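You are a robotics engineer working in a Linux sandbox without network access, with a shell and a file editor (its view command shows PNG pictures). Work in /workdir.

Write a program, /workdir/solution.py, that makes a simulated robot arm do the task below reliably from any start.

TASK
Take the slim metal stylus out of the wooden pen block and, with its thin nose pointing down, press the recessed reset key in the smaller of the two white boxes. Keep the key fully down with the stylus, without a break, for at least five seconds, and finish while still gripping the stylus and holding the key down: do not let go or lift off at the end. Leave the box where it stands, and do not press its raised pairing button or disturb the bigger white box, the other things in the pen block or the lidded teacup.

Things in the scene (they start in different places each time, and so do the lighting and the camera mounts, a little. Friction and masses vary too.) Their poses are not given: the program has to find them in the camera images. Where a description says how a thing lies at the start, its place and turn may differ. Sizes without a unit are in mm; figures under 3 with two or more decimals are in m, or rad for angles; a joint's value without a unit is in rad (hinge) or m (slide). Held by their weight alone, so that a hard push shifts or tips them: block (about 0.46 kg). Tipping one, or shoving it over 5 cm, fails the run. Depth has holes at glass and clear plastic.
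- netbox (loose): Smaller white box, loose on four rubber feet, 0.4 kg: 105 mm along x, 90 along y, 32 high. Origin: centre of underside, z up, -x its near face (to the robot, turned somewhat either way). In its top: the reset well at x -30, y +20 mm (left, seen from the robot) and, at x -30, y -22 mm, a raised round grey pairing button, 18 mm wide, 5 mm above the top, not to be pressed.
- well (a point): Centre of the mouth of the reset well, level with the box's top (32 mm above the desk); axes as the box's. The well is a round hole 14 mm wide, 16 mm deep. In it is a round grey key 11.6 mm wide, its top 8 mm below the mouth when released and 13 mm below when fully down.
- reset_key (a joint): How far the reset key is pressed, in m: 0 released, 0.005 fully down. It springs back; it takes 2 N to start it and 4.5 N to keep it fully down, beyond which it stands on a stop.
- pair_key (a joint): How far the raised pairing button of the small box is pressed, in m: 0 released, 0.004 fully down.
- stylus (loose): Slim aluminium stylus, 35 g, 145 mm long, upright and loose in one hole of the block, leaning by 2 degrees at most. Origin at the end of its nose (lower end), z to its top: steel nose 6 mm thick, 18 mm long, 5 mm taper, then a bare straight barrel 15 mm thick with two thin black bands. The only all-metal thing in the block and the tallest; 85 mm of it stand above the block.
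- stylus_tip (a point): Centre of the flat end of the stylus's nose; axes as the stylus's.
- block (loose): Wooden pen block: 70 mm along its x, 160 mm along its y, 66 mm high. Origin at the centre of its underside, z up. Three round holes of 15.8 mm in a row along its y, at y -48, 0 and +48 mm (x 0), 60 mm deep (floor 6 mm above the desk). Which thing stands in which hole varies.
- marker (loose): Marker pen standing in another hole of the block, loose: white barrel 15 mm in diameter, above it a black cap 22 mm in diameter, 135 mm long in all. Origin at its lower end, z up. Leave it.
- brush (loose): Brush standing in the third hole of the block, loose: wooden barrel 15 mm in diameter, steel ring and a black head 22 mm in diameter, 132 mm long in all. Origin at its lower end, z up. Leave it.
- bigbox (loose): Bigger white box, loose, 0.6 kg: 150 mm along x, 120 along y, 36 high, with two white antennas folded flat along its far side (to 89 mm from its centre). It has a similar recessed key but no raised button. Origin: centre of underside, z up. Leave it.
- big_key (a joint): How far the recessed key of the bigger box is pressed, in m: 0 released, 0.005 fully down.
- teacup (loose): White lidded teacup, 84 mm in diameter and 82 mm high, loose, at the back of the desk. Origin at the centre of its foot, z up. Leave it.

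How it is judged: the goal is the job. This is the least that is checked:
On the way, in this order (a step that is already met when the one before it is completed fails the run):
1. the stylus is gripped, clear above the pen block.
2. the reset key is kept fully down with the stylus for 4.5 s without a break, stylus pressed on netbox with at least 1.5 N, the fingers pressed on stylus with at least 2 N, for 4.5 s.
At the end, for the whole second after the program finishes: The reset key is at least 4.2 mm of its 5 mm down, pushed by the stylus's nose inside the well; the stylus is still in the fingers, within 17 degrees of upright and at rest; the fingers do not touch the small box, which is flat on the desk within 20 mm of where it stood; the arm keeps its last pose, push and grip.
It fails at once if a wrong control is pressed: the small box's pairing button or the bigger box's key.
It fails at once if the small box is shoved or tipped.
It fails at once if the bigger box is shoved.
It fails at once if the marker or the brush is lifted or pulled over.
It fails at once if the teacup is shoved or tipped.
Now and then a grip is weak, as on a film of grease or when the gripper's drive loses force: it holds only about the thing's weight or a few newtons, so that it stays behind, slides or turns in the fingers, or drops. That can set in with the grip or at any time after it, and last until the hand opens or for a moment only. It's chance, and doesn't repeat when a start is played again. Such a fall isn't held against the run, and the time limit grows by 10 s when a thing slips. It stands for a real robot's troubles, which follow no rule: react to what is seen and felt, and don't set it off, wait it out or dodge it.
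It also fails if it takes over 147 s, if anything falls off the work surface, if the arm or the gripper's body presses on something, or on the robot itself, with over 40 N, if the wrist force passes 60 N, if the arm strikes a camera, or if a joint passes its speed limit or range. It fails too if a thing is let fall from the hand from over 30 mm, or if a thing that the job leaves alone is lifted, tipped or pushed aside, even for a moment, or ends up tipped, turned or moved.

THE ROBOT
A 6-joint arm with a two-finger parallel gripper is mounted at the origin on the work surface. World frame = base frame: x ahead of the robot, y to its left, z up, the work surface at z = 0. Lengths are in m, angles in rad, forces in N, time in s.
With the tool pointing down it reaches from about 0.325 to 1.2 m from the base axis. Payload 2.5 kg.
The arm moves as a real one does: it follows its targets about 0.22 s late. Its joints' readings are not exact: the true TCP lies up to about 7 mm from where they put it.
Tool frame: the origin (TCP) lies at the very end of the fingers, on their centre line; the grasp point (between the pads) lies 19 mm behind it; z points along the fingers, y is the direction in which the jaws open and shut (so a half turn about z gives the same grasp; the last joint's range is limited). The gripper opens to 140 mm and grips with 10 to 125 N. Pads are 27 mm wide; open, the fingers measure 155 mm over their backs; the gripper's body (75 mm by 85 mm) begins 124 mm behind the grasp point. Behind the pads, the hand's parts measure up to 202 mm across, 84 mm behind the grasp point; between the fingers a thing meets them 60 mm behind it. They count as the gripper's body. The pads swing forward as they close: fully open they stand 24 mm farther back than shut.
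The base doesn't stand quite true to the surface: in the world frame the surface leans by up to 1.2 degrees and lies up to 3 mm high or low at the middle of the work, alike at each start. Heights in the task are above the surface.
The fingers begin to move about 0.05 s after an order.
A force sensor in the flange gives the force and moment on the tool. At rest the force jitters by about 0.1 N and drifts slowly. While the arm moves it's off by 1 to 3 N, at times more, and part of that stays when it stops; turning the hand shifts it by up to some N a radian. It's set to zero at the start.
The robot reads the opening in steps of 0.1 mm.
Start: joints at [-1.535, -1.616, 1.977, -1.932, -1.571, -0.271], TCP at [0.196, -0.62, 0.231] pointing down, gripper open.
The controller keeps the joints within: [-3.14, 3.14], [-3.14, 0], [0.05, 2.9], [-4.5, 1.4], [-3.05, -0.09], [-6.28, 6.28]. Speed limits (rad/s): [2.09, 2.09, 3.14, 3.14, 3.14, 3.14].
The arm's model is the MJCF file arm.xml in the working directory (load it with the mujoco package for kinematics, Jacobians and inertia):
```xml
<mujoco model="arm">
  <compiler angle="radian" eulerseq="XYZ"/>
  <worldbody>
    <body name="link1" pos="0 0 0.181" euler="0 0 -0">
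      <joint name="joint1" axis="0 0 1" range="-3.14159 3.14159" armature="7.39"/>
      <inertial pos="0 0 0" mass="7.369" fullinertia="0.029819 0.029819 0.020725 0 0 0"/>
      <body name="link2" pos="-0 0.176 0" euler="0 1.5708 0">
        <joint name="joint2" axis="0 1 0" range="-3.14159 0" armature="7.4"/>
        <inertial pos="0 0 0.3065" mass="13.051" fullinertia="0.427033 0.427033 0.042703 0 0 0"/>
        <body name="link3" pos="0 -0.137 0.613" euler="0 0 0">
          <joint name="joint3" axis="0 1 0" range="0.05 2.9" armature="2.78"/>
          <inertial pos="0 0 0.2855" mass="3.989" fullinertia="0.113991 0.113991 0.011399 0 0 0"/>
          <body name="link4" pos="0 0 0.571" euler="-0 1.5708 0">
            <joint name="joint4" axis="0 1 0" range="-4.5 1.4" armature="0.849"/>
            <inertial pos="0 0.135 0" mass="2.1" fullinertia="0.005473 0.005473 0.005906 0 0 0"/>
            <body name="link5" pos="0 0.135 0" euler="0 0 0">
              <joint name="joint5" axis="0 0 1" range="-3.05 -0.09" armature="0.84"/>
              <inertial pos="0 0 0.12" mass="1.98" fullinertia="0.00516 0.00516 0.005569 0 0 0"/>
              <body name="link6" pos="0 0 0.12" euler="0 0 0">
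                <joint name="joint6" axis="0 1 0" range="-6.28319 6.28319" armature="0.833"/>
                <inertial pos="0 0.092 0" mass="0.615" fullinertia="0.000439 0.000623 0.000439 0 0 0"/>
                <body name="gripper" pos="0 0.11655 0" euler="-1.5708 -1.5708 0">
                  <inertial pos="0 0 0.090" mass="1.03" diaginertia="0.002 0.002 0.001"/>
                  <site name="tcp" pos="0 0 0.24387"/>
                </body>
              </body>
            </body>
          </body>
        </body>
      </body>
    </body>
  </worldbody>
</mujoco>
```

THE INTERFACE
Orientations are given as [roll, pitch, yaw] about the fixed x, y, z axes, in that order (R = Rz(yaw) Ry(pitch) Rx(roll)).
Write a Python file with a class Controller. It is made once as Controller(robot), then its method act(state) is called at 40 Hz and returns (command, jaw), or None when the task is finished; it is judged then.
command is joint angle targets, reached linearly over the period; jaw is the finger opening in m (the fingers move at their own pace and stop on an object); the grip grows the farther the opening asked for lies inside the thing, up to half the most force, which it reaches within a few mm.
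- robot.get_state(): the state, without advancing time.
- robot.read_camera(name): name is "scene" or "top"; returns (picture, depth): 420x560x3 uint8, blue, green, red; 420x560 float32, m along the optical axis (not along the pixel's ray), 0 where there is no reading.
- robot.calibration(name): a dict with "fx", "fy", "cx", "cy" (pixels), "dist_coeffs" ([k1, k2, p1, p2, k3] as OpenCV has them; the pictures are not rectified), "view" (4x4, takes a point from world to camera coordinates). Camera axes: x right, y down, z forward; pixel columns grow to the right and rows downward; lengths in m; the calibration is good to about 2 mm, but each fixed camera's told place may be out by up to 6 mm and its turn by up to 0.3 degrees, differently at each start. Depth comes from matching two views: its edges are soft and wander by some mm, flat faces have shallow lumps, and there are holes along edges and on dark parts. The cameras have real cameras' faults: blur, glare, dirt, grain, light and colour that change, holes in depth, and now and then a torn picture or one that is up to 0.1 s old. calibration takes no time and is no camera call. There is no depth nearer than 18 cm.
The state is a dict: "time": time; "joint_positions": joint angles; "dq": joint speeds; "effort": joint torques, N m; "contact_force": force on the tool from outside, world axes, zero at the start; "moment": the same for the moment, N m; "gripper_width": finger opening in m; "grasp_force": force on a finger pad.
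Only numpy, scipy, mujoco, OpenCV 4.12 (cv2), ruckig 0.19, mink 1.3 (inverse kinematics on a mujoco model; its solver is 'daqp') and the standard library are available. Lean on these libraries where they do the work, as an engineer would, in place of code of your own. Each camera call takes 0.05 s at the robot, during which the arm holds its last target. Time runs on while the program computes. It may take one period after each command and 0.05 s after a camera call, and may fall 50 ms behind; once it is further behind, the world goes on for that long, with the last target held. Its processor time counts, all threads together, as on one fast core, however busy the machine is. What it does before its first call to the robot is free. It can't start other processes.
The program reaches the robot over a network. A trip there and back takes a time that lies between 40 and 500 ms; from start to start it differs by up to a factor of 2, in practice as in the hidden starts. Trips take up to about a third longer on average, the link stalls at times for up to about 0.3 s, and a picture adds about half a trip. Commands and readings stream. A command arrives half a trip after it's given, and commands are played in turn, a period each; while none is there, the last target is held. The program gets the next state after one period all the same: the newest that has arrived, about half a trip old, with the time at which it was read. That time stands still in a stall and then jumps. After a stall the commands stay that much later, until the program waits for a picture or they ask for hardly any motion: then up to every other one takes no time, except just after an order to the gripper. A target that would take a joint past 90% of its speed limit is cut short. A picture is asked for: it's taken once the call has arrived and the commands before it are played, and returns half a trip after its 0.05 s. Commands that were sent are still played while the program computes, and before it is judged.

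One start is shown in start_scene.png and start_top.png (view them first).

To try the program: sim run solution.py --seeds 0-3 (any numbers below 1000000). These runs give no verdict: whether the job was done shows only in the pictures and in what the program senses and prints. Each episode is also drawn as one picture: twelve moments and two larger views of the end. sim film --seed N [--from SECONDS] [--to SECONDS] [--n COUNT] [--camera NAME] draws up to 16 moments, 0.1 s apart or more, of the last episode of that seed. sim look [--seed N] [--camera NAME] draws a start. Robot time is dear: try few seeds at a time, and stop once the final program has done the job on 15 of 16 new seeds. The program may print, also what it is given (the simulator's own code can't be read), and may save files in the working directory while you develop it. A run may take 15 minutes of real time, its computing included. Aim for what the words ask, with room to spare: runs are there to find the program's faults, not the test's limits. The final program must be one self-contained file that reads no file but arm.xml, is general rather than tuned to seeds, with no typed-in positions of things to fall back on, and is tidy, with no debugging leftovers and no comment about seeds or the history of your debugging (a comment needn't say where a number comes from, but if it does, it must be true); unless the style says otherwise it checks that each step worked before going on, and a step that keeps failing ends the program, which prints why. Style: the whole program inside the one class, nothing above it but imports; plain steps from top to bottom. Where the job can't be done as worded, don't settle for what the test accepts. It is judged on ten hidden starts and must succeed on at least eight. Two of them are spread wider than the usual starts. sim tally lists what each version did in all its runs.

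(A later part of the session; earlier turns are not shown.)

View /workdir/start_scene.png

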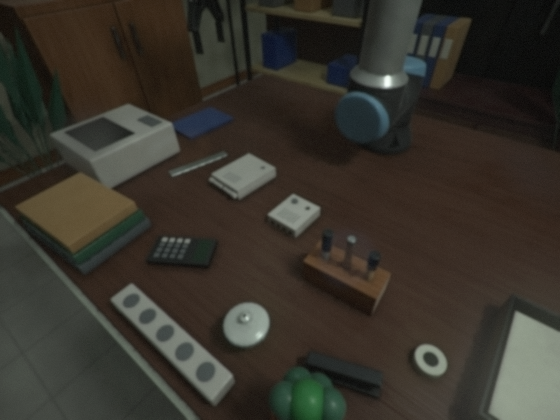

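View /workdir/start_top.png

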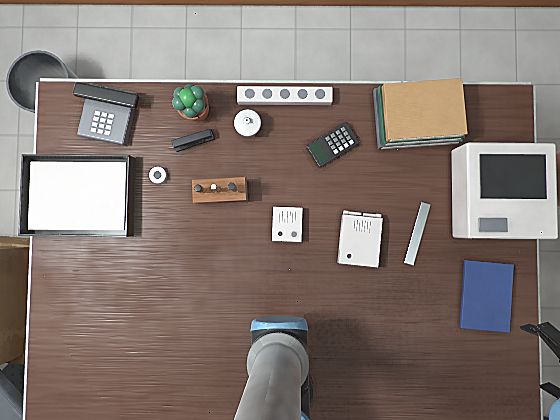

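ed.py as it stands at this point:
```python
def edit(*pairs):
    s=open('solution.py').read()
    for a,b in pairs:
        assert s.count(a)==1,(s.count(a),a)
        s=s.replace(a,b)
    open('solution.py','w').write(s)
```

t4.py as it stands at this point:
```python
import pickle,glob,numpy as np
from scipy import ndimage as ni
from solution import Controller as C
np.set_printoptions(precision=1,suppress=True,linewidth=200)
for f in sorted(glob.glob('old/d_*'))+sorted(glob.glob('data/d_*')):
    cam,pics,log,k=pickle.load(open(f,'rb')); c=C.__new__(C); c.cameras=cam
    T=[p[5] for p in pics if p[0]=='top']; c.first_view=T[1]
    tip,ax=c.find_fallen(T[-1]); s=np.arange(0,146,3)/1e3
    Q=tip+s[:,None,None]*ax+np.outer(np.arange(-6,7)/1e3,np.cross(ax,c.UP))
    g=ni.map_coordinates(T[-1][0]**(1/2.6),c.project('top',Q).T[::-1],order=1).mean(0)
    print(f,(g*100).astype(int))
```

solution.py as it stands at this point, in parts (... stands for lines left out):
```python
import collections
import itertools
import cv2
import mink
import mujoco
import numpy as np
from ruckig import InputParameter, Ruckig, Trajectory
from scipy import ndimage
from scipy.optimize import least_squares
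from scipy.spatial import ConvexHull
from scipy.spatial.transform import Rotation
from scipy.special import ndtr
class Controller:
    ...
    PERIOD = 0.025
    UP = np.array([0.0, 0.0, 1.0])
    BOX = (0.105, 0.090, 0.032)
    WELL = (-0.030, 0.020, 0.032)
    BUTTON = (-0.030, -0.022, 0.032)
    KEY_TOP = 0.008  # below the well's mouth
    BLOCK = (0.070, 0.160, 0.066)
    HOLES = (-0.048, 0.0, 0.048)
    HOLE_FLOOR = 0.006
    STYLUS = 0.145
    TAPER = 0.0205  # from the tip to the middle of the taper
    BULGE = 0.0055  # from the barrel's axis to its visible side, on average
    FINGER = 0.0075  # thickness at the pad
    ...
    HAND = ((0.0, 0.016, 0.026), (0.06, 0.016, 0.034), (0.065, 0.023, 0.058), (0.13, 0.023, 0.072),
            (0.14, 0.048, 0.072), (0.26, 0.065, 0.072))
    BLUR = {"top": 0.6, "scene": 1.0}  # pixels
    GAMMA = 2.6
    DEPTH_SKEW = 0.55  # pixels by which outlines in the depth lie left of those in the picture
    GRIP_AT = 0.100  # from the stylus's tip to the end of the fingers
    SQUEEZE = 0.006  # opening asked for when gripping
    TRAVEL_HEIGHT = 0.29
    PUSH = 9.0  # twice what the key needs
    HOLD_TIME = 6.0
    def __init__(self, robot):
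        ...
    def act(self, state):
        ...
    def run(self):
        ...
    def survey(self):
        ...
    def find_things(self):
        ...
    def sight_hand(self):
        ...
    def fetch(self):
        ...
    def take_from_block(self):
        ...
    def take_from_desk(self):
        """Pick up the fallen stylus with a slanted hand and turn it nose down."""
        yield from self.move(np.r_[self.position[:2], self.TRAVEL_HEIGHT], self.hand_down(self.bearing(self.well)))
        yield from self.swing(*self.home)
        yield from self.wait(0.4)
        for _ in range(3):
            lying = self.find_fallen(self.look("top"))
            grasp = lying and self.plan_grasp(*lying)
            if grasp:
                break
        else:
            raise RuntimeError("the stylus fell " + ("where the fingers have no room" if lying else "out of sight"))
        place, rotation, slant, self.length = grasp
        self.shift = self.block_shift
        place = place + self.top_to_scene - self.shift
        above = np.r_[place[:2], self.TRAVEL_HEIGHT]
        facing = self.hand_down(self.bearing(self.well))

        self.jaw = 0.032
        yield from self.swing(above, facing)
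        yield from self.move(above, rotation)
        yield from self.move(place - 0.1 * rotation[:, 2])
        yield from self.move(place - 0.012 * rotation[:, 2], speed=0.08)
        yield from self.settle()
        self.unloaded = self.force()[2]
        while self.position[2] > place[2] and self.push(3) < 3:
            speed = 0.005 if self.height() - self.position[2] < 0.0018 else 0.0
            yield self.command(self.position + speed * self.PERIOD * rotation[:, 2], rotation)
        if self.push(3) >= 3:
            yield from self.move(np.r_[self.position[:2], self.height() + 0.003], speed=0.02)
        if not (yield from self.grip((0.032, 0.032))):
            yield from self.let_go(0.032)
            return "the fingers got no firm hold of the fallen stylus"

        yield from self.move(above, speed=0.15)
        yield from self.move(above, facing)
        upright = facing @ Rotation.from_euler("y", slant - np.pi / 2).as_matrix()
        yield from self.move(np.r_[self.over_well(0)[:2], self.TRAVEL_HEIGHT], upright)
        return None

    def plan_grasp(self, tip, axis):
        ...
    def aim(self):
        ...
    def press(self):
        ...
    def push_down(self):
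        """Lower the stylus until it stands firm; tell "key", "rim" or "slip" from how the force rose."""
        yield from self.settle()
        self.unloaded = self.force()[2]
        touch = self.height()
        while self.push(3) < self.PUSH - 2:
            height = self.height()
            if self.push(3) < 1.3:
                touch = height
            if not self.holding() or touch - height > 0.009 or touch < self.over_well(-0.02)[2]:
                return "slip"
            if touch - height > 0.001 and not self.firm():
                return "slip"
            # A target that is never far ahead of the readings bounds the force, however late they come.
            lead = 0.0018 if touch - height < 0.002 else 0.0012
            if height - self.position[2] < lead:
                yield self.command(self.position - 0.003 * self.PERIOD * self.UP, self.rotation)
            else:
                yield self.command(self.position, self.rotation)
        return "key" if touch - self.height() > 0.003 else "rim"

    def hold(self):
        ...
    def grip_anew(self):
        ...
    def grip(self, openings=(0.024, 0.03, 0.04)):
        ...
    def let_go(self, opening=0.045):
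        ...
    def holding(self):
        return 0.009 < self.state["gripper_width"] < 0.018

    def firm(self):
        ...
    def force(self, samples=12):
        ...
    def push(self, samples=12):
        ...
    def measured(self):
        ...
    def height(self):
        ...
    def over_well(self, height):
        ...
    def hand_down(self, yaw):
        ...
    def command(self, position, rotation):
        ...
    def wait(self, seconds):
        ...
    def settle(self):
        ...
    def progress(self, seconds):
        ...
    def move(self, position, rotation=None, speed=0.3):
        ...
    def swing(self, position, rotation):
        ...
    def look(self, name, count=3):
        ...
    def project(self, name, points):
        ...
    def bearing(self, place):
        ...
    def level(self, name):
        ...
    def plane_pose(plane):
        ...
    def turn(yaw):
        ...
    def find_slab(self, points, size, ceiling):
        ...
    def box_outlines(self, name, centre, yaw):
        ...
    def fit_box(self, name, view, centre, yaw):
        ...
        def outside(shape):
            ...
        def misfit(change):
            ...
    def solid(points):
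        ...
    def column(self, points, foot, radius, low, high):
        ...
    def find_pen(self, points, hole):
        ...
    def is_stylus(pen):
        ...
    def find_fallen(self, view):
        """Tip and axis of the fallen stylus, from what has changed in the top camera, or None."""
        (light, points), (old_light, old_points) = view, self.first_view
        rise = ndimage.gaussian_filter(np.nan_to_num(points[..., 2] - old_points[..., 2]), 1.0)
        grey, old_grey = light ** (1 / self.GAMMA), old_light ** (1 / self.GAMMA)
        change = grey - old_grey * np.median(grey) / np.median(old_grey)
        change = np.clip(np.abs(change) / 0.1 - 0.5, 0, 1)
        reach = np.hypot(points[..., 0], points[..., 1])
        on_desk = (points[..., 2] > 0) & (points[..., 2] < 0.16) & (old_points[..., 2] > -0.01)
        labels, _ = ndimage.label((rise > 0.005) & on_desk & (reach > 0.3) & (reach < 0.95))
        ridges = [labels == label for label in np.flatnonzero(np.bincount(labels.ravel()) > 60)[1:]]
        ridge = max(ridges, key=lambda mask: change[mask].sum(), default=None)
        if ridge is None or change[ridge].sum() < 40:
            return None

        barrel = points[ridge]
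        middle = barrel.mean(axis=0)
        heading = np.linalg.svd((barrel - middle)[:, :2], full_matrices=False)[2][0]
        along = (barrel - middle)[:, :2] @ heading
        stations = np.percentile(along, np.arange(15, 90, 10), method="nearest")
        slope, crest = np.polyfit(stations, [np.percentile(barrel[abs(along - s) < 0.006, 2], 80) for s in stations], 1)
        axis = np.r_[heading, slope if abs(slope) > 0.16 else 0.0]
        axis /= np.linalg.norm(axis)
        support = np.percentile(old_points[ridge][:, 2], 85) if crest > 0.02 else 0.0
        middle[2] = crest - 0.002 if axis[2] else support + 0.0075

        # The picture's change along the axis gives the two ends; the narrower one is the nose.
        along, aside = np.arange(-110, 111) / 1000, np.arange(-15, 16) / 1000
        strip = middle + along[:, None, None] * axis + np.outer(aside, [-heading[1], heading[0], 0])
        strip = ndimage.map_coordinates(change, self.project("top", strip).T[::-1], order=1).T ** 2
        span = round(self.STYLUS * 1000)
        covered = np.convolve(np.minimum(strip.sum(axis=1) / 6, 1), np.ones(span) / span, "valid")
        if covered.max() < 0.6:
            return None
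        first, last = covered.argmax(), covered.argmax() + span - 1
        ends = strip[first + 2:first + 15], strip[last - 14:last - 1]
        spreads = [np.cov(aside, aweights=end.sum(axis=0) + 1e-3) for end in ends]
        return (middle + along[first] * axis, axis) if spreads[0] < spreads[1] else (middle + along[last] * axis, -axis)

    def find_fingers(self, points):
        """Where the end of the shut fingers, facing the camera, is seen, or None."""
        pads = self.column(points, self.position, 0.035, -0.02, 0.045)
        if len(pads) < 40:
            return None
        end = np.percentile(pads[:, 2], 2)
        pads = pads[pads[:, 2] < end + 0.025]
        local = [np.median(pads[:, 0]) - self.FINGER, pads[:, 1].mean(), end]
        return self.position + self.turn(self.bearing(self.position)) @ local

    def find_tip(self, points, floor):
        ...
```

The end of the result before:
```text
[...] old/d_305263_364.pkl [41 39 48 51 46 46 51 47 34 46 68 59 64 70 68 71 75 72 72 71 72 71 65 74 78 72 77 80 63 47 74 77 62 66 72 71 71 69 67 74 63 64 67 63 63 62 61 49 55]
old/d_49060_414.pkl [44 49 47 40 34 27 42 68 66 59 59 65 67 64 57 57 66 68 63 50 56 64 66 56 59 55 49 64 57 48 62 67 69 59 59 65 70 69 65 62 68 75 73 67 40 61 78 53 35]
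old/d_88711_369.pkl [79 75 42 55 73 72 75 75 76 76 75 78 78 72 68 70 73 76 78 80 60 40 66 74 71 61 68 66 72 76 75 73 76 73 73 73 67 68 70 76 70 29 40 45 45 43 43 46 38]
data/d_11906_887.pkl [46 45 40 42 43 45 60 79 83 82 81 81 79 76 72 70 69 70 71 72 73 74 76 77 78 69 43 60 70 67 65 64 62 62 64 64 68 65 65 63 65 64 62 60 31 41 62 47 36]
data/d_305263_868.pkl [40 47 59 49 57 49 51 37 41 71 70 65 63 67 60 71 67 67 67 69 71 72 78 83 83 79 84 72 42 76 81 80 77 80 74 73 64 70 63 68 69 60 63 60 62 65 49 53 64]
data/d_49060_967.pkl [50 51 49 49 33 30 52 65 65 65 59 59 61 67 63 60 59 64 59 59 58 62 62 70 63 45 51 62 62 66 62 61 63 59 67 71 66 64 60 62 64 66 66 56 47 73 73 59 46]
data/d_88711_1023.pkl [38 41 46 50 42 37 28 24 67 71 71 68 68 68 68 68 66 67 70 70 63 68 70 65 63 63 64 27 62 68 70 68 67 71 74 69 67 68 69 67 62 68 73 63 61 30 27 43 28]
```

```bash
cd /workdir; python - <<'E'
from ed import edit
s=open('solution.py').read()
old=s[s.index("        # The picture's change along"):s.index("    def find_fingers")]
edit((old,'''        # The picture's change along the axis gives the two ends.
        along, aside = np.arange(-110, 111) / 1000, np.arange(-6, 7) / 1000
        strip = middle + along[:, None, None] * axis + np.outer(aside, [-heading[1], heading[0], 0])
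        pixels = self.project("top", strip).T[::-1]
        changed, shade = (ndimage.map_coordinates(layer, pixels, order=1).mean(axis=0) for layer in (change, grey))
        span = round(self.STYLUS * 1000)
        covered = np.convolve(np.minimum(2 * changed, 1), np.ones(span) / span, "valid")
        if covered.max() < 0.6:
            return None
        along, shade = (values[covered.argmax():][:span] for values in (along, shade))

        # The nose is at the end where the barrel's shade stops short.
        like_barrel = along[np.abs(shade / np.median(shade) - 1) < 0.13]
        if like_barrel[0] - along[0] > along[-1] - like_barrel[-1]:
            return middle + (like_barrel[0] - self.TAPER) * axis, axis
        return middle + (like_barrel[-1] + self.TAPER) * axis, -axis

'''),
("self.height() + 0.003], speed=0.02)\n        if not","self.height() + 0.0015], speed=0.02)\n        if not"),
("speed = 0.005 if self.height() - self.position[2] < 0.0018","speed = 0.005 if self.height() - self.position[2] < 0.0015"),
("return 0.009 < self.state","return 0.008 < self.state"),
("self.over_well(-0.02)","self.over_well(-0.022)"))
E
python t4.py
cat > faults.py <<'E'
B2=Controller
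class Controller(B2):
    weak=None; done=False
    def kind(s): return {305263:0,49060:1,88711:2}[int(abs(s.cameras['top']['view'][0][3])*1e7)]
    def act(s,st):
        r=super().act(st)
        if r and r[1]>.02: s.weak=None
        return (r[0],s.weak) if r and s.weak else r
    def firm(s): return s.holding() if s.weak and s.kind()==0 else super().firm()
    def press(s):
        if s.kind()==2:
            yield from s.move(s.position+[.004,-.005,0]); print('STAGED miss')
        if s.kind()==0 and not s.done: s.weak=.01475; s.done=True; print('STAGED slide')
        return (yield from super().press())
    def hold(s):
        g=super().hold(); n=0
        while True:
            n+=1
            if n==120 and s.kind()==1 and not s.done: s.weak=.01475; s.done=True; print('STAGED hold slip')
            try: yield next(g)
            except StopIteration as e: return e.value
E
cat solution.py suffix.py faults.py > dev.py; mv data/d_* old/; sim run dev.py --seeds 14-16 | grep -v -e " fingers \["
```

```text
old/d_11906_374.pkl [53 46 47 56 52 33 36 72 79 76 77 78 79 76 77 78 83 81 78 82 83 83 80 81 85 83 46 63 81 80 73 73 75 75 73 69 70 70 67 64 63 65 63 63 43 32 63 58 31]
old/d_305263_364.pkl [51 47 45 49 51 44 31 61 65 59 69 67 71 73 74 70 73 69 76 63 70 76 76 72 81 78 43 65 78 68 65 67 73 70 72 65 73 67 64 65 66 61 64 61 55 50 58 61 37]
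old/d_49060_414.pkl [43 48 49 41 36 27 36 67 67 60 58 64 67 64 60 54 66 68 66 51 55 63 67 58 59 58 46 64 59 47 60 66 70 60 59 63 69 69 66 61 67 75 74 70 43 55 77 61 33]
old/d_88711_369.pkl [45 43 43 45 45 34 37 72 75 70 67 68 73 73 73 76 72 76 75 71 66 68 61 73 75 64 35 68 80 78 75 72 70 68 73 79 78 75 76 76 75 75 72 71 52 48 75 83 97]
data/d_11906_887.pkl [53 46 44 40 42 44 46 63 82 83 82 81 81 79 75 71 70 69 70 71 72 73 74 77 77 78 66 39 65 69 66 65 63 62 62 64 65 68 64 65 63 65 63 62 60 24 49 62 42]
data/d_305263_868.pkl [46 46 46 47 47 41 45 59 50 55 51 51 40 37 68 72 67 61 68 60 69 69 66 67 68 71 71 78 81 84 78 84 76 43 71 80 80 77 81 76 73 65 70 65 66 72 60 64 60]
data/d_49060_967.pkl [50 51 49 50 42 29 38 62 64 67 60 60 58 65 65 61 58 62 63 58 58 62 60 67 67 57 41 59 63 63 64 64 60 61 63 68 70 65 61 61 61 69 62 64 46 59 76 71 46]
data/d_88711_1023.pkl [42 47 50 40 37 24 31 69 71 70 68 68 68 69 67 66 67 70 69 63 68 70 63 63 65 58 29 66 68 71 68 67 72 73 67 68 68 68 66 62 70 72 62 59 24 31 43 21 38]
seed 14: ran (54.23 s, 0.61 s of it while the program computed)
  peaks (forces smoothed over 0.04 s; joint_speed as a share of its limit): {'wrist_N': 11.07, 'joint_speed': 0.38}
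  printed:
    20.2  GF 25.6 0.014
    21.4  grip True [-0.1  0.3 -1.7] peak side 0.6
    24.3  tip [ 1.1  0.2 -0.5] -0.007
    29.3  tip [ 0.7 -1.5  3.5] -0.022
    31.6  tip [ 1.8 -0.9  1.5] -0.021
    34.1 STAGED slide
    34.6  GF 19.3 0.0142
    45.5  felt key depth 14.8 push 7.3
    52.5 The reset key has been down for 6 s and is still held.
    52.5 data/d_305263_525.pkl push 8.9 gf 5
seed 15: ran (79.37 s, 0.58 s of it while the program computed)
  peaks (forces smoothed over 0.04 s; joint_speed as a share of its limit): {'wrist_N': 14.59, 'joint_speed': 0.49}
  printed:
    24.2  GF 25.5 0.014
    25.3  grip True [-0.1  0.1 -1.7] peak side 0.9
    28.1  tip [ 0.7  0.7 -1.5] -0.039
    33.1  tip [ 1.2  1.3 -2.5] -0.004
    36.0  tip [1.6 1.  1.5] -0.001
    51.2  felt key depth 11.4 push 7.1
    54.2 STAGED hold slip
    54.9 The grip gives way: standing the stylus on its nose to grip it anew.
    54.9  GF 5.1 0.0148
    62.0  GF 33.5 0.0137
    63.0  grip True [-0.2  0.   0. ] peak side 0.4
    70.4  felt key depth 13.1 push 7.0
    77.4 The reset key has been down for 6 s and is still held.
    77.4 data/d_49060_773.pkl push 9.0 gf 62
seed 16: ran (71.83 s, 0.6 s of it while the program computed)
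  peaks (forces smoothed over 0.04 s; joint_speed as a share of its limit): {'wrist_N': 20.12, 'joint_speed': 0.39}
  printed:
    20.2  GF 27.8 0.0139
    21.5  grip True [ 0.1  0.5 -2.2] peak side 0.8
    24.3  tip [0.5 1.2 5.5] -0.006
    30.2  tip [-2.2  1.8  5.5] -0.037
    32.6  tip [-2.2  2.   2.5] -0.052
    35.5 STAGED miss
    41.0  felt rim depth 1.2 push 7.4
    42.0 The nose missed the well: trying next to that spot.
    46.4  felt rim depth 1.1 push 7.0
    47.4 The nose missed the well: trying next to that spot.
    51.9  felt rim depth 1.2 push 7.6
    52.8 The nose missed the well: trying next to that spot.
    63.1  felt key depth 14.2 push 7.1
    70.1 The reset key has been down for 6 s and is still held.
    70.1 data/d_88711_701.pkl push 9.2 gf 62
seed 14 drawn, picture: /workdir/pics/film_34_14.png
seed 15 drawn, picture: /workdir/pics/film_34_15.png
seed 16 drawn, picture: /workdir/pics/film_34_16.png
3 run
```

```bash
cd /workdir; python - <<'E'
from ed import edit
edit(("like_barrel = along[np.abs(shade / np.median(shade) - 1) < 0.13]","like_barrel = along[np.abs(ndimage.median_filter(shade, 9) / np.median(shade) - 1) < 0.13]"))
E
rm data/d_*; python t4.py | cut -c1-110
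sed -i "s/s.weak=.01475; s.done=True; print('STAGED slide')/s.weak=.01493; s.done=True; print('STAGED slide')/" faults.py; cat solution.py suffix.py faults.py > dev.py; sim run dev.py --seeds 14 | grep -v -e " fingers \["; sed -n 1,330p solution.py; awk 'length>120' solution.py
```

```text
old/d_11906_374.pkl [53 46 47 56 52 33 36 72 79 76 77 78 79 76 77 78 83 81 78 82 83 83 80 81 85 83 46 63 81 80
old/d_11906_887.pkl [53 46 44 40 42 44 46 63 82 83 82 81 81 79 75 71 70 69 70 71 72 73 74 77 77 78 66 39 65 69
old/d_305263_364.pkl [51 47 45 49 51 44 31 61 65 59 69 67 71 73 74 70 73 69 76 63 70 76 76 72 81 78 43 65 78 6
old/d_305263_868.pkl [59 50 55 51 51 40 37 68 72 67 61 68 60 69 69 66 67 68 71 71 78 81 84 78 84 76 43 71 80 8
old/d_49060_414.pkl [43 48 49 41 36 27 36 67 67 60 58 64 67 64 60 54 66 68 66 51 55 63 67 58 59 58 46 64 59 47
old/d_49060_967.pkl [50 51 49 50 42 29 38 62 64 67 60 60 58 65 65 61 58 62 63 58 58 62 60 67 67 57 41 59 63 63
old/d_88711_1023.pkl [42 47 50 40 37 24 31 69 71 70 68 68 68 69 67 66 67 70 69 63 68 70 63 63 65 58 29 66 68 7
old/d_88711_369.pkl [45 43 43 45 45 34 37 72 75 70 67 68 73 73 73 76 72 76 75 71 66 68 61 73 75 64 35 68 80 78
seed 14: ran (69.03 s, 0.58 s of it while the program computed)
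  peaks (forces smoothed over 0.04 s; joint_speed as a share of its limit): {'wrist_N': 14.86, 'joint_speed': 0.38}
  printed:
    20.2  GF 25.8 0.014
    21.4  grip True [-0.1  0.  -1.7] peak side 0.8
    24.3  tip [ 0.6  0.9 -1.5] -0.024
    29.3  tip [ 0.5 -1.6  3.5] -0.022
    31.6  tip [ 1.4 -0.9  1.5] -0.023
    34.1 STAGED slide
    34.6  GF 16.8 0.0143
    47.6  felt slip depth 18.4 push 3.3
    47.6 The grip gives way: standing the stylus on its nose to grip it anew.
    53.0  GF 28.3 0.0141
    54.3  grip True [-0.3 -0.1  0.1] peak side 0.6
    60.3  felt key depth 13.1 push 7.1
    67.3 The reset key has been down for 6 s and is still held.
    67.3 data/d_305263_673.pkl push 9.0 gf 61
seed 14 drawn, picture: /workdir/pics/film_35_14.png
1 run
import collections
import itertools

import cv2
import mink
import mujoco
import numpy as np
from ruckig import InputParameter, Ruckig, Trajectory
from scipy import ndimage
from scipy.optimize import least_squares
from scipy.spatial import ConvexHull
from scipy.spatial.transform import Rotation
from scipy.special import ndtr


class Controller:
    """Takes the stylus out of the pen block and holds the small box's reset key down with it.

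    Places are in desk coordinates (z is the height above the desk) as the scene camera sees them.
    That camera also measures the fingers and the held stylus, so its errors and the arm's cancel.
    Steps are generators that yield one command per period.
    """

    PERIOD = 0.025
    UP = np.array([0.0, 0.0, 1.0])

    BOX = (0.105, 0.090, 0.032)
    WELL = (-0.030, 0.020, 0.032)
    BUTTON = (-0.030, -0.022, 0.032)
    KEY_TOP = 0.008  # below the well's mouth
    BLOCK = (0.070, 0.160, 0.066)
    HOLES = (-0.048, 0.0, 0.048)
    HOLE_FLOOR = 0.006
    STYLUS = 0.145
    TAPER = 0.0205  # from the tip to the middle of the taper
    BULGE = 0.0055  # from the barrel's axis to its visible side, on average
    FINGER = 0.0075  # thickness at the pad
    # Room the hand needs when 32 mm open: distance behind the fingers' end, half sizes along tool x and y.
    HAND = ((0.0, 0.016, 0.026), (0.06, 0.016, 0.034), (0.065, 0.023, 0.058), (0.13, 0.023, 0.072),
            (0.14, 0.048, 0.072), (0.26, 0.065, 0.072))
    BLUR = {"top": 0.6, "scene": 1.0}  # pixels
    GAMMA = 2.6
    DEPTH_SKEW = 0.55  # pixels by which outlines in the depth lie left of those in the picture

    GRIP_AT = 0.100  # from the stylus's tip to the end of the fingers
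    SQUEEZE = 0.006  # opening asked for when gripping
    TRAVEL_HEIGHT = 0.29
    PUSH = 9.0  # twice what the key needs
    HOLD_TIME = 6.0

    def __init__(self, robot):
        model = mujoco.MjModel.from_xml_path("arm.xml")
        self.target = mink.Configuration(model)
        self.actual = mink.Configuration(model)
        self.task = mink.FrameTask("tcp", "site", position_cost=1.0, orientation_cost=0.5)
        self.robot = robot
        self.cameras = {name: dict(robot.calibration(name)) for name in ("top", "scene")}
        self.state = robot.get_state()
        self.forces = collections.deque(maxlen=12)
        self.target.update(self.state["joint_positions"])
        self.desk = np.eye(4)
        self.jaw = self.state["gripper_width"]
        self.shift = np.zeros(3)  # where the hand is seen, less where it was sent
        self.length = self.GRIP_AT  # how far the stylus's tip is below the end of the fingers
        self.steps = self.run()

    def act(self, state):
        self.state = state
        self.forces.append(state["contact_force"])
        try:
            return next(self.steps, None)
        except RuntimeError as reason:
            print(f"Stopped: {reason}.")
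            return None

    # ------------------------------------------------------------------ the job

    def run(self):
        self.survey()
        yield from self.sight_hand()
        for _ in range(6):
            if not self.holding():
                trouble = yield from self.fetch()
                if trouble:
                    print(f"Trying again: {trouble}.")
                    continue
            trouble = (yield from self.aim()) or (yield from self.press())
            if not trouble:
                print(f"The reset key has been down for {self.HOLD_TIME:.0f} s and is still held.")
                return
            print(f"Trying again: {trouble}.")
        raise RuntimeError(f"out of tries, {trouble}")

    def survey(self):
        """Find the desk, the well and the stylus."""
        planes = [self.level(name) for name in self.cameras]
        for _ in range(3):
            trouble = self.find_things()
            if not trouble:
                break
        else:
            raise RuntimeError(trouble)
        # The cameras give the desk's slope well, but its height worse than the base does.
        slope = np.mean(planes, axis=0)[:2]
        self.desk = self.plane_pose([*slope, -slope @ (self.well + self.hole)[:2] / 2])
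        self.position, self.rotation = self.home = self.measured()

    def find_things(self):
        self.first_view = top = self.look("top")
        scene = self.look("scene")
        box = self.find_slab(top[1], self.BOX, self.BOX[2] + 0.011)
        block = self.find_slab(top[1], self.BLOCK, 0.16)
        if box is None or block is None:
            return "the small box or the pen block is not in sight"

        fits = [self.fit_box("top", top, box[0], box[1] + half) for half in (0, np.pi)]
        from_top, yaw, _ = min(fits, key=lambda fit: fit[2])
        centre = from_top
        for _ in range(2):
            centre, scene_yaw, misfit = self.fit_box("scene", scene, centre, yaw)
        if misfit > 0.35 or abs(scene_yaw - yaw) > 0.1 or np.linalg.norm(centre - from_top) > 0.03:
            return "the two cameras disagree about the small box"
        self.well, self.button = centre + np.array([self.WELL, self.BUTTON]) @ self.turn(yaw).T
        self.top_to_scene = centre - from_top

        middle, self.block_yaw = block[0] + self.top_to_scene, block[1]
        pens = [self.find_pen(scene[1], middle + self.turn(self.block_yaw) @ [0, y, 0]) for y in self.HOLES]
        pens = [pen for pen in pens if self.is_stylus(pen)]
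        if len(pens) != 1:
            return "the stylus cannot be told from the other pens"
        self.hole = pens[0][0]
        return None

    def sight_hand(self):
        """Show the shut fingers to the scene camera just above the stylus, to learn their offset."""
        self.jaw = 0.0
        yield from self.swing(self.hole + self.TRAVEL_HEIGHT * self.UP, self.hand_down(self.bearing(self.hole)))
        shifts = []
        for height in (0.215, 0.195, 0.205, 0.225):
            yield from self.move(self.hole + height * self.UP)
            yield from self.wait(0.4)
            fingers = self.find_fingers(self.look("scene", 2)[1])
            if fingers is not None:
                shifts.append(fingers - self.position)
            if len(shifts) > 1 and np.linalg.norm(shifts[-1] - shifts[-2]) < 0.005:
                self.block_shift = np.mean(shifts[-2:], axis=0)
                return
        raise RuntimeError("the fingers cannot be made out in the scene camera")

    def fetch(self):
        """Get the stylus from wherever it is now."""
        if self.position[2] < 0.19:
            yield from self.move(np.r_[self.position[:2], 0.2], speed=0.1)
            yield from self.wait(0.4)
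        for _ in range(2):
            pen = self.find_pen(self.look("scene", 2)[1], self.hole)
            if self.is_stylus(pen):
                self.hole = pen[0]
                return (yield from self.take_from_block())
        return (yield from self.take_from_desk())

    def take_from_block(self):
        """Grip the stylus across the row of pens and draw it out."""
        self.shift, self.length = self.block_shift, self.GRIP_AT
        place = self.hole - self.shift + (self.HOLE_FLOOR + self.length) * self.UP
        self.jaw = 0.045
        yield from self.move(place + 0.085 * self.UP, self.hand_down(self.block_yaw))
        yield from self.wait(0.3)
        yield from self.move(place, speed=0.08)
        self.jaw = 0.026
        yield from self.settle()
        free = self.force()
        if not (yield from self.grip()):
            yield from self.let_go()
            return "the fingers got no firm hold of the stylus"

        # Give way to any sideways load, so that the barrel does not bind in its hole.
        across = self.rotation[:, 1]
        for _ in range(100):
            load = (self.force() - free) @ across
            if abs(load) < 1.0:
                break
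            yield self.command(self.position + np.sign(load) * 0.001 * self.PERIOD * across, self.rotation)

        yield from self.move(place + 0.095 * self.UP, speed=0.05)
        yield from self.wait(0.3)
        seen = self.find_tip(self.look("scene", 1)[1], self.BLOCK[2])
        yield from self.wait(0.05)
        slid = 0.03 if seen is None else self.HOLE_FLOOR + 0.095 - seen[0][2]
        if self.firm() and slid < 0.01:
            return None
        if self.holding():
            yield from self.move(place + (max(slid, 0) + 0.01) * self.UP, speed=0.04)
        yield from self.let_go()
        return "the stylus slipped on its way out of the block"

    def take_from_desk(self):
        """Pick up the fallen stylus with a slanted hand and turn it nose down."""
        yield from self.move(np.r_[self.position[:2], self.TRAVEL_HEIGHT], self.hand_down(self.bearing(self.well)))
        yield from self.swing(*self.home)
        yield from self.wait(0.4)
        for _ in range(3):
            lying = self.find_fallen(self.look("top"))
            grasp = lying and self.plan_grasp(*lying)
            if grasp:
                break
        else:
            raise RuntimeError("the stylus fell " + ("where the fingers have no room" if lying else "out of sight"))
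        place, rotation, slant, self.length = grasp
        self.shift = self.block_shift
        place = place + self.top_to_scene - self.shift
        above = np.r_[place[:2], self.TRAVEL_HEIGHT]
        facing = self.hand_down(self.bearing(self.well))

        self.jaw = 0.032
        yield from self.swing(above, facing)
        yield from self.move(above, rotation)
        yield from self.move(place - 0.1 * rotation[:, 2])
        yield from self.move(place - 0.012 * rotation[:, 2], speed=0.08)
        yield from self.settle()
        self.unloaded = self.force()[2]
        while self.position[2] > place[2] and self.push(3) < 3:
            speed = 0.005 if self.height() - self.position[2] < 0.0015 else 0.0
            yield self.command(self.position + speed * self.PERIOD * rotation[:, 2], rotation)
        if self.push(3) >= 3:
            yield from self.move(np.r_[self.position[:2], self.height() + 0.0015], speed=0.02)
        if not (yield from self.grip((0.032, 0.032))):
            yield from self.let_go(0.032)
            return "the fingers got no firm hold of the fallen stylus"

        yield from self.move(above, speed=0.15)
        yield from self.move(above, facing)
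        upright = facing @ Rotation.from_euler("y", slant - np.pi / 2).as_matrix()
        yield from self.move(np.r_[self.over_well(0)[:2], self.TRAVEL_HEIGHT], upright)
        return None

    def plan_grasp(self, tip, axis):
        """A grasp of the fallen stylus that clears all else: (place, rotation, slant, length), or None."""
        things = self.first_view[1].reshape(-1, 3)
        things = things[(things[:, 2] > 0.014) & (np.linalg.norm((things - tip)[:, :2], axis=1) < 0.4)]
        things = np.vstack([things * [1, 1, share] for share in (1, 0.75, 0.5, 0.25)])
        across = np.cross(axis, self.UP) / np.linalg.norm(axis[:2])
        square = np.c_[-axis, -across, np.cross(axis, across)]
        lengths = (0.115, 0.105, 0.125, 0.095, 0.135)
        for slant, aside, length in itertools.product(np.radians([30, 15]), (0, 0.005, -0.005), lengths):
            rotation = square @ Rotation.from_euler("y", slant).as_matrix()
            # The pads' leading corner passes the barrel's axis and stays just off what the barrel lies on.
            corner = tip + length * axis + aside * across + 0.0065 * square[:, 2]
            place = corner + 0.0135 * rotation[:, 0]
            x, y, z = ((things[things[:, 2] > corner[2] + 0.008] - place) @ rotation).T
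            behind, half_x, half_y = np.transpose(self.HAND)
            struck = (z < 0.003) & (abs(x) < np.interp(-z, behind, half_x)) & (abs(y) < np.interp(-z, behind, half_y))
            on_button = np.linalg.norm((place + self.top_to_scene - self.button)[:2]) < 0.04
            wrist = place - 0.36 * rotation[:, 2]
            if not struck.any() and not on_button and np.linalg.norm(wrist[:2]) > 0.28:
                return place, rotation, slant, (place - tip) @ axis
        return None

    def aim(self):
        """Bring the stylus, upright, to just above the well, steering its tip by sight."""
        facing = self.bearing(self.well)
        jaws = -self.rotation[:, 1]
        rotation = self.turn(facing - np.arctan2(jaws[1], jaws[0])) @ self.rotation
        if np.linalg.norm((self.position - self.well)[:2]) > 0.04:
            yield from self.move(np.r_[self.position[:2], self.TRAVEL_HEIGHT])
            yield from self.move(np.r_[self.over_well(0)[:2], self.TRAVEL_HEIGHT], rotation)
        sightings = []
        for height in (0.07, 0.045, 0.06, 0.05, 0.08):
            yield from self.move(self.over_well(height), rotation)
            yield from self.wait(0.4)
            seen = self.find_tip(self.look("scene", 2)[1], self.BOX[2])
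            yield from self.wait(0.05)
            if not self.holding():
                return "the stylus slipped out of the fingers"
            if seen is None:
                continue
            tip, lean = seen
            length = (self.position + self.shift - tip)[2]
            if length > self.length + 0.006:
                self.length = length
            if abs(lean) > 0.12:
                rotation = Rotation.from_rotvec(np.arctan(lean) * self.turn(facing)[:, 0]).as_matrix() @ rotation
                sightings = []
                continue
            sightings.append((tip - self.position)[:2])
            self.shift = np.r_[np.mean(sightings[-2:], axis=0), self.shift[2]]
            if len(sightings) > 1 and np.linalg.norm(sightings[-1] - sightings[-2]) < 0.004:
                yield from self.move(self.over_well(0.008), speed=0.08)
                return None
        return "the stylus cannot be made out above the well"

    def press(self):
        """Feel for the key, push it onto its stop and keep it there."""
        facing = self.bearing(self.well)
        around = [self.position + 0.0055 * self.turn(facing + angle)[:, 0]
                  for angle in np.radians([0, 180, 60, 240, 120, 300])]
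        for _ in range(10):
            felt = yield from self.push_down()
            if felt == "key" and (yield from self.hold()):
                return None
            if not self.holding():
                return "the stylus slipped out of the fingers"
            if felt == "rim":
                clear = max(self.height(), self.over_well(0)[2]) + 0.003
                yield from self.move(np.r_[self.position[:2], clear], speed=0.02)
                if not around:
                    return "the well was not found under the nose"
                print("The nose missed the well: trying next to that spot.")
                yield from self.move(np.r_[around.pop(0)[:2], clear], speed=0.02)
            else:
                print("The grip gives way: standing the stylus on its nose to grip it anew.")
                if not (yield from self.grip_anew()):
                    return "the fingers got no firm hold of the stylus"
                yield from self.move(self.position + 0.003 * self.UP, speed=0.02)
        raise RuntimeError("the key cannot be kept down")

    def push_down(self):
        """Lower the stylus until it stands firm; tell "key", "rim" or "slip" from how the force rose."""
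        yield from self.settle()
        self.unloaded = self.force()[2]
        touch = self.height()
        while self.push(3) < self.PUSH - 2:
            height = self.height()
            if self.push(3) < 1.3:
                touch = height
            if not self.holding() or touch - height > 0.009 or touch < self.over_well(-0.022)[2]:
                return "slip"
            if touch - height > 0.001 and not self.firm():
                return "slip"
            # A target that is never far ahead of the readings bounds the force, however late they come.
```

```bash
cd /workdir; python - <<'E'
from ed import edit
edit(('''            if not self.holding() or touch - height > 0.009 or touch < self.over_well(-0.022)[2]:
                return "slip"
            if touch - height > 0.001 and not self.firm():
                return "slip"
''','''            travel = touch - height
            too_deep = mouth - touch > 0.022 or (travel > 0.009 and mouth - height > 0.017)
            if too_deep or not self.holding() or (travel > 0.001 and not self.firm()):
                return "slip"
'''),
("lead = 0.0018 if touch - height < 0.002","lead = 0.0018 if travel < 0.002"),
("        touch = self.height()\n","        mouth, touch = self.over_well(0)[2], self.height()\n"),
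('''    def run(self):
''','''    def run(self):
        """The whole job. A step returns None if it worked and otherwise says what went wrong."""
'''))
E
sim run solution.py --seeds 100-107
```

```text
seed 100: ran (55.86 s, 0.61 s of it while the program computed)
  peaks (forces smoothed over 0.04 s; joint_speed as a share of its limit): {'wrist_N': 14.76, 'joint_speed': 0.47}
  printed:
    The reset key has been down for 6 s and is still held.
seed 101: ran (75.62 s, 0.6 s of it while the program computed)
  peaks (forces smoothed over 0.04 s; joint_speed as a share of its limit): {'wrist_N': 19.47, 'joint_speed': 0.39}
  printed:
    The nose missed the well: trying next to that spot.
    The nose missed the well: trying next to that spot.
    The reset key has been down for 6 s and is still held.
seed 102: ran (60.72 s, 0.58 s of it while the program computed)
  peaks (forces smoothed over 0.04 s; joint_speed as a share of its limit): {'wrist_N': 14.36, 'joint_speed': 0.41}
  printed:
    The reset key has been down for 6 s and is still held.
seed 103: ran (61.18 s, 0.61 s of it while the program computed)
  peaks (forces smoothed over 0.04 s; joint_speed as a share of its limit): {'wrist_N': 15.01, 'joint_speed': 0.37}
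  printed:
    The reset key has been down for 6 s and is still held.
seed 104: ran (60.33 s, 0.59 s of it while the program computed)
  peaks (forces smoothed over 0.04 s; joint_speed as a share of its limit): {'wrist_N': 14.12, 'joint_speed': 0.46}
  printed:
    The reset key has been down for 6 s and is still held.
seed 105: ran (52.74 s, 0.67 s of it while the program computed)
  peaks (forces smoothed over 0.04 s; joint_speed as a share of its limit): {'wrist_N': 15.08, 'joint_speed': 0.4}
  printed:
    The reset key has been down for 6 s and is still held.
seed 106: ran (54.3 s, 0.57 s of it while the program computed)
  peaks (forces smoothed over 0.04 s; joint_speed as a share of its limit): {'wrist_N': 14.41, 'joint_speed': 0.46}
  printed:
    The reset key has been down for 6 s and is still held.
seed 107: ran (58.73 s, 0.61 s of it while the program computed)
  peaks (forces smoothed over 0.04 s; joint_speed as a share of its limit): {'wrist_N': 13.12, 'joint_speed': 0.38}
  printed:
    The reset key has been down for 6 s and is still held.
seed 100 drawn, picture: /workdir/pics/film_43_100.png
seed 101 drawn, picture: /workdir/pics/film_43_101.png
seed 102 drawn, picture: /workdir/pics/film_43_102.png
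seed 103 drawn, picture: /workdir/pics/film_43_103.png
seed 104 drawn, picture: /workdir/pics/film_43_104.png
seed 105 drawn, picture: /workdir/pics/film_43_105.png
seed 106 drawn, picture: /workdir/pics/film_43_106.png
seed 107 drawn, picture: /workdir/pics/film_43_107.png
8 run
```

View /workdir/pics/film_43_101.png

```bash
cd /workdir; sim run solution.py --seeds 108-115 | grep -v drawn; python - <<'E'
import cv2,glob,numpy as np
for k,r in enumerate((range(100,108),range(108,116))):
    ims=[]
    for s in r:
        a=cv2.imread(sorted(glob.glob(f'pics/film_*_{s}.png'))[-1])[750:1070,700:1150].copy(); cv2.putText(a,str(s),(5,20),0,.7,(0,255,255),2); ims.append(a)
    cv2.imwrite(f'pics/end{k}.png',np.vstack([np.hstack(ims[:4]),np.hstack(ims[4:])]))
E
```

View /workdir/pics/end0.png

View /workdir/pics/end1.png

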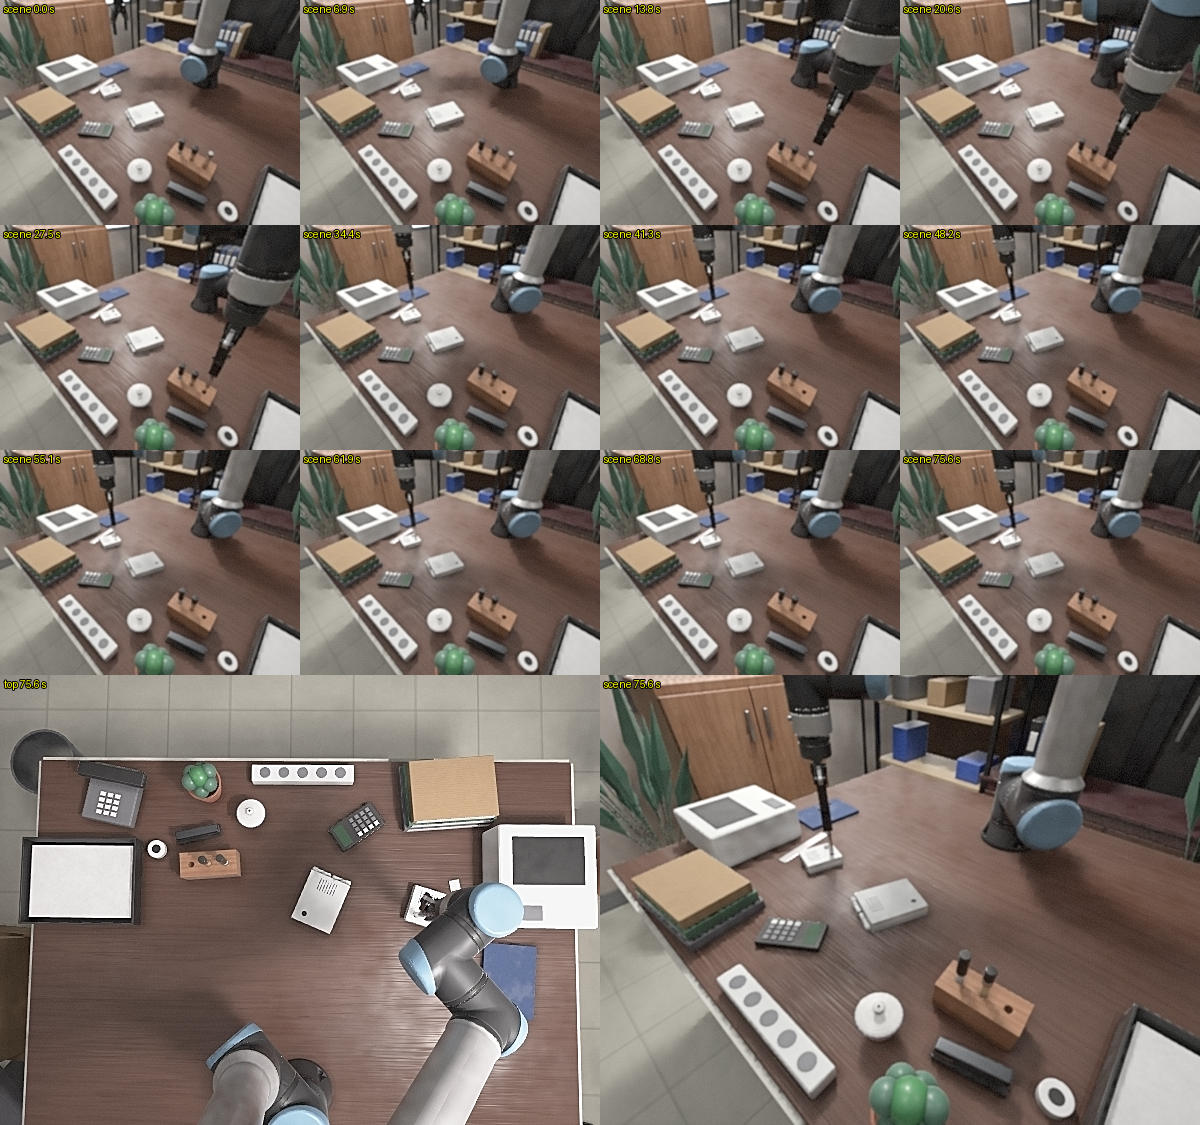

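```text
seed 108: ran (60.47 s, 0.57 s of it while the program computed)
  peaks (forces smoothed over 0.04 s; joint_speed as a share of its limit): {'wrist_N': 15.1, 'joint_speed': 0.42}
  printed:
    The reset key has been down for 6 s and is still held.
seed 109: ran (56.47 s, 0.57 s of it while the program computed)
  peaks (forces smoothed over 0.04 s; joint_speed as a share of its limit): {'wrist_N': 13.14, 'joint_speed': 0.39}
  printed:
    The reset key has been down for 6 s and is still held.
seed 110: ran (56.44 s, 0.69 s of it while the program computed)
  peaks (forces smoothed over 0.04 s; joint_speed as a share of its limit): {'wrist_N': 13.93, 'joint_speed': 0.45}
  printed:
    The reset key has been down for 6 s and is still held.
seed 111: ran (54.39 s, 0.57 s of it while the program computed)
  peaks (forces smoothed over 0.04 s; joint_speed as a share of its limit): {'wrist_N': 14.73, 'joint_speed': 0.36}
  printed:
    The reset key has been down for 6 s and is still held.
seed 112: ran (55.79 s, 0.57 s of it while the program computed)
  peaks (forces smoothed over 0.04 s; joint_speed as a share of its limit): {'wrist_N': 13.83, 'joint_speed': 0.46}
  printed:
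    The reset key has been down for 6 s and is still held.
seed 113: ran (59.92 s, 0.6 s of it while the program computed)
  peaks (forces smoothed over 0.04 s; joint_speed as a share of its limit): {'wrist_N': 15.7, 'joint_speed': 0.38}
  printed:
    The grip is weak: opening and gripping again.
    The reset key has been down for 6 s and is still held.
seed 114: ran (56.41 s, 0.59 s of it while the program computed)
  peaks (forces smoothed over 0.04 s; joint_speed as a share of its limit): {'wrist_N': 14.47, 'joint_speed': 0.35}
  printed:
    The reset key has been down for 6 s and is still held.
seed 115: ran (57.75 s, 0.61 s of it while the program computed)
  peaks (forces smoothed over 0.04 s; joint_speed as a share of its limit): {'wrist_N': 14.83, 'joint_speed': 0.36}
  printed:
    The grip is weak: opening and gripping again.
    The reset key has been down for 6 s and is still held.
8 run
```

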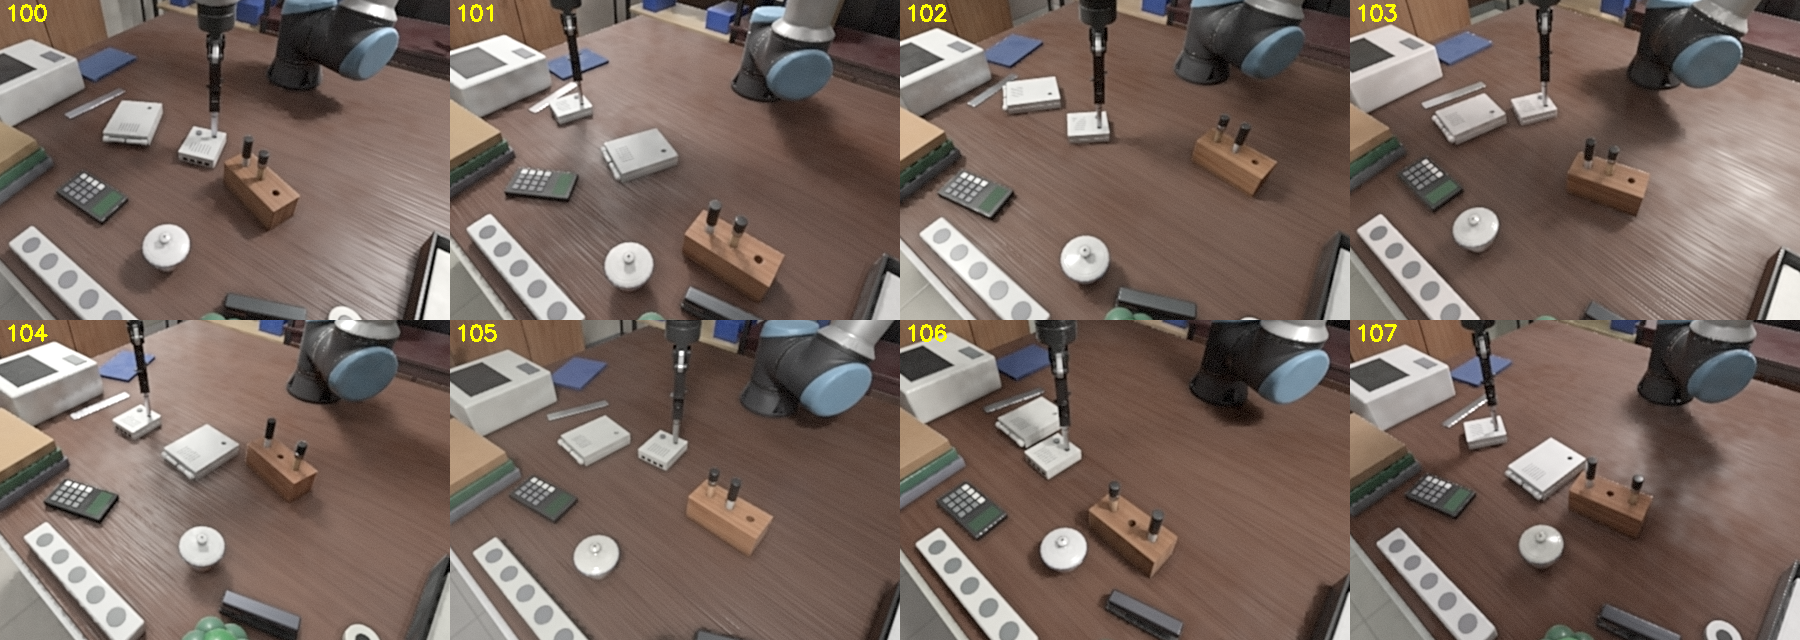

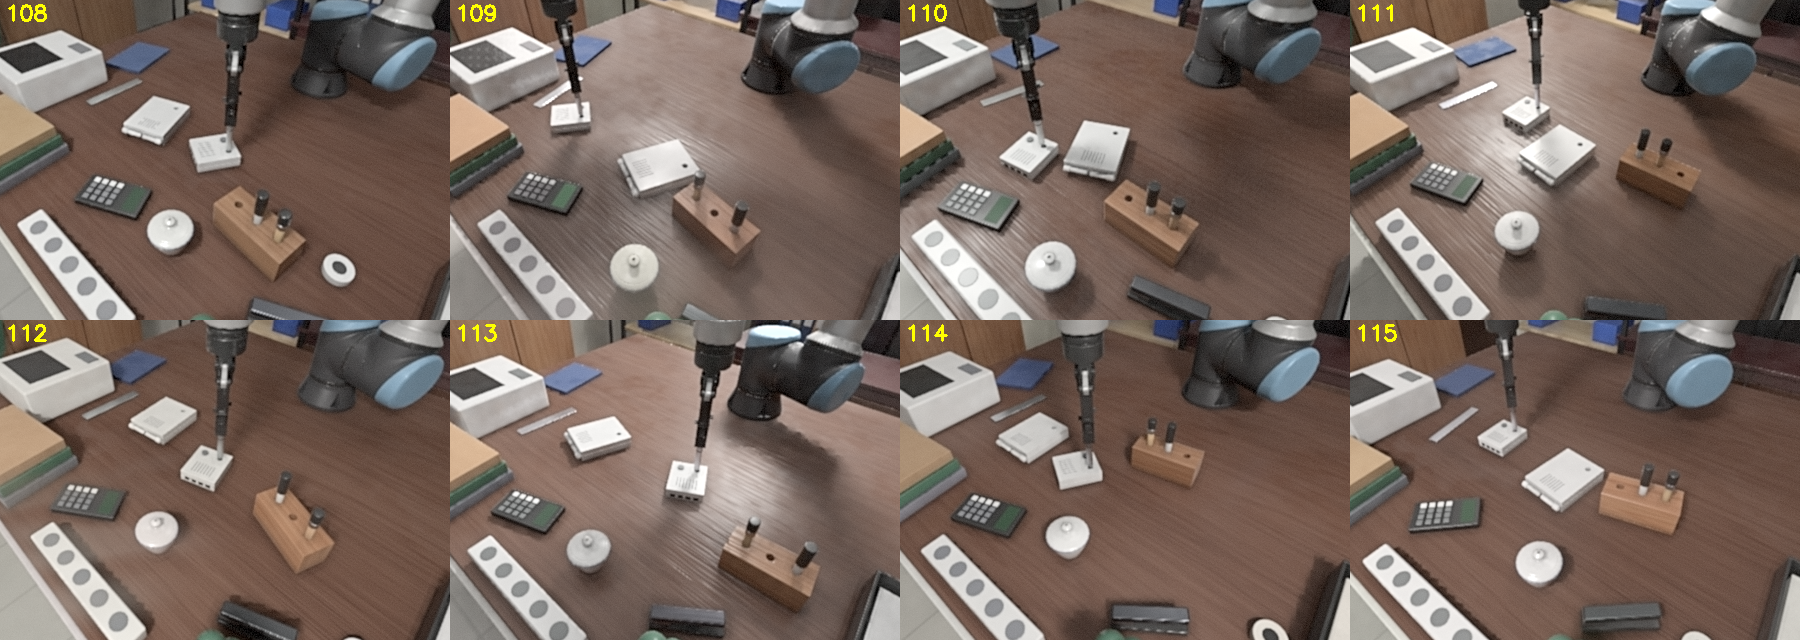

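```bash
cd /workdir; sim tally; rm -rf data old __pycache__ grab.py v.py v2.py v3.py v4.py p.py e1.py e2.py h.py t1.py t2.py t3.py t4.py part_see.py suffix.py walls.py drop.py faults.py dev.py ed.py sol_dbg.py; ls; grep -n -i -e seed -e pickle -e "open(" solution.py; wc -l solution.py
```

```text
version 1, grab.py: 6 runs, on seeds 0-5; peak wrist force 0 N, highest fall 0 mm, largest shift of a thing to be left alone 0 mm
version 2, e1.py: 2 runs, on seeds 0-1; peak wrist force 2 N, highest fall 0 mm, largest shift of a thing to be left alone 0 mm
version 3, e2.py: 3 runs, on seeds 0-2; peak wrist force 14 N, highest fall 0 mm, largest shift of a thing to be left alone 1 mm
version 4, dev.py: 4 runs, on seeds 2-5; peak wrist force 15 N, highest fall 0 mm, largest shift of a thing to be left alone 1 mm
version 5, dev.py: 8 runs, on seeds 6-13; peak wrist force 15 N, highest fall 4 mm, largest shift of a thing to be left alone 1 mm
version 6, dev.py: 4 runs, on seeds 14-17; peak wrist force 3 N, highest fall 142 mm, largest shift of a thing to be left alone 1 mm
version 7, dev.py: 4 runs, on seeds 14-17; peak wrist force 21 N, highest fall 156 mm, largest shift of a thing to be left alone 1 mm
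version 8, dev.py: 3 runs, on seeds 14-16; peak wrist force 20 N, highest fall 0 mm, largest shift of a thing to be left alone 0 mm
version 9, dev.py: 1 runs, on seeds 14; peak wrist force 15 N, highest fall 0 mm, largest shift of a thing to be left alone 0 mm
version 10, solution.py as it stands: 16 runs, on seeds 100-115; peak wrist force 20 N, highest fall 0 mm, largest shift of a thing to be left alone 2 mm
arm.xml
lg.py
pics
solution.py
start_scene.png
start_top.png
692 solution.py
```

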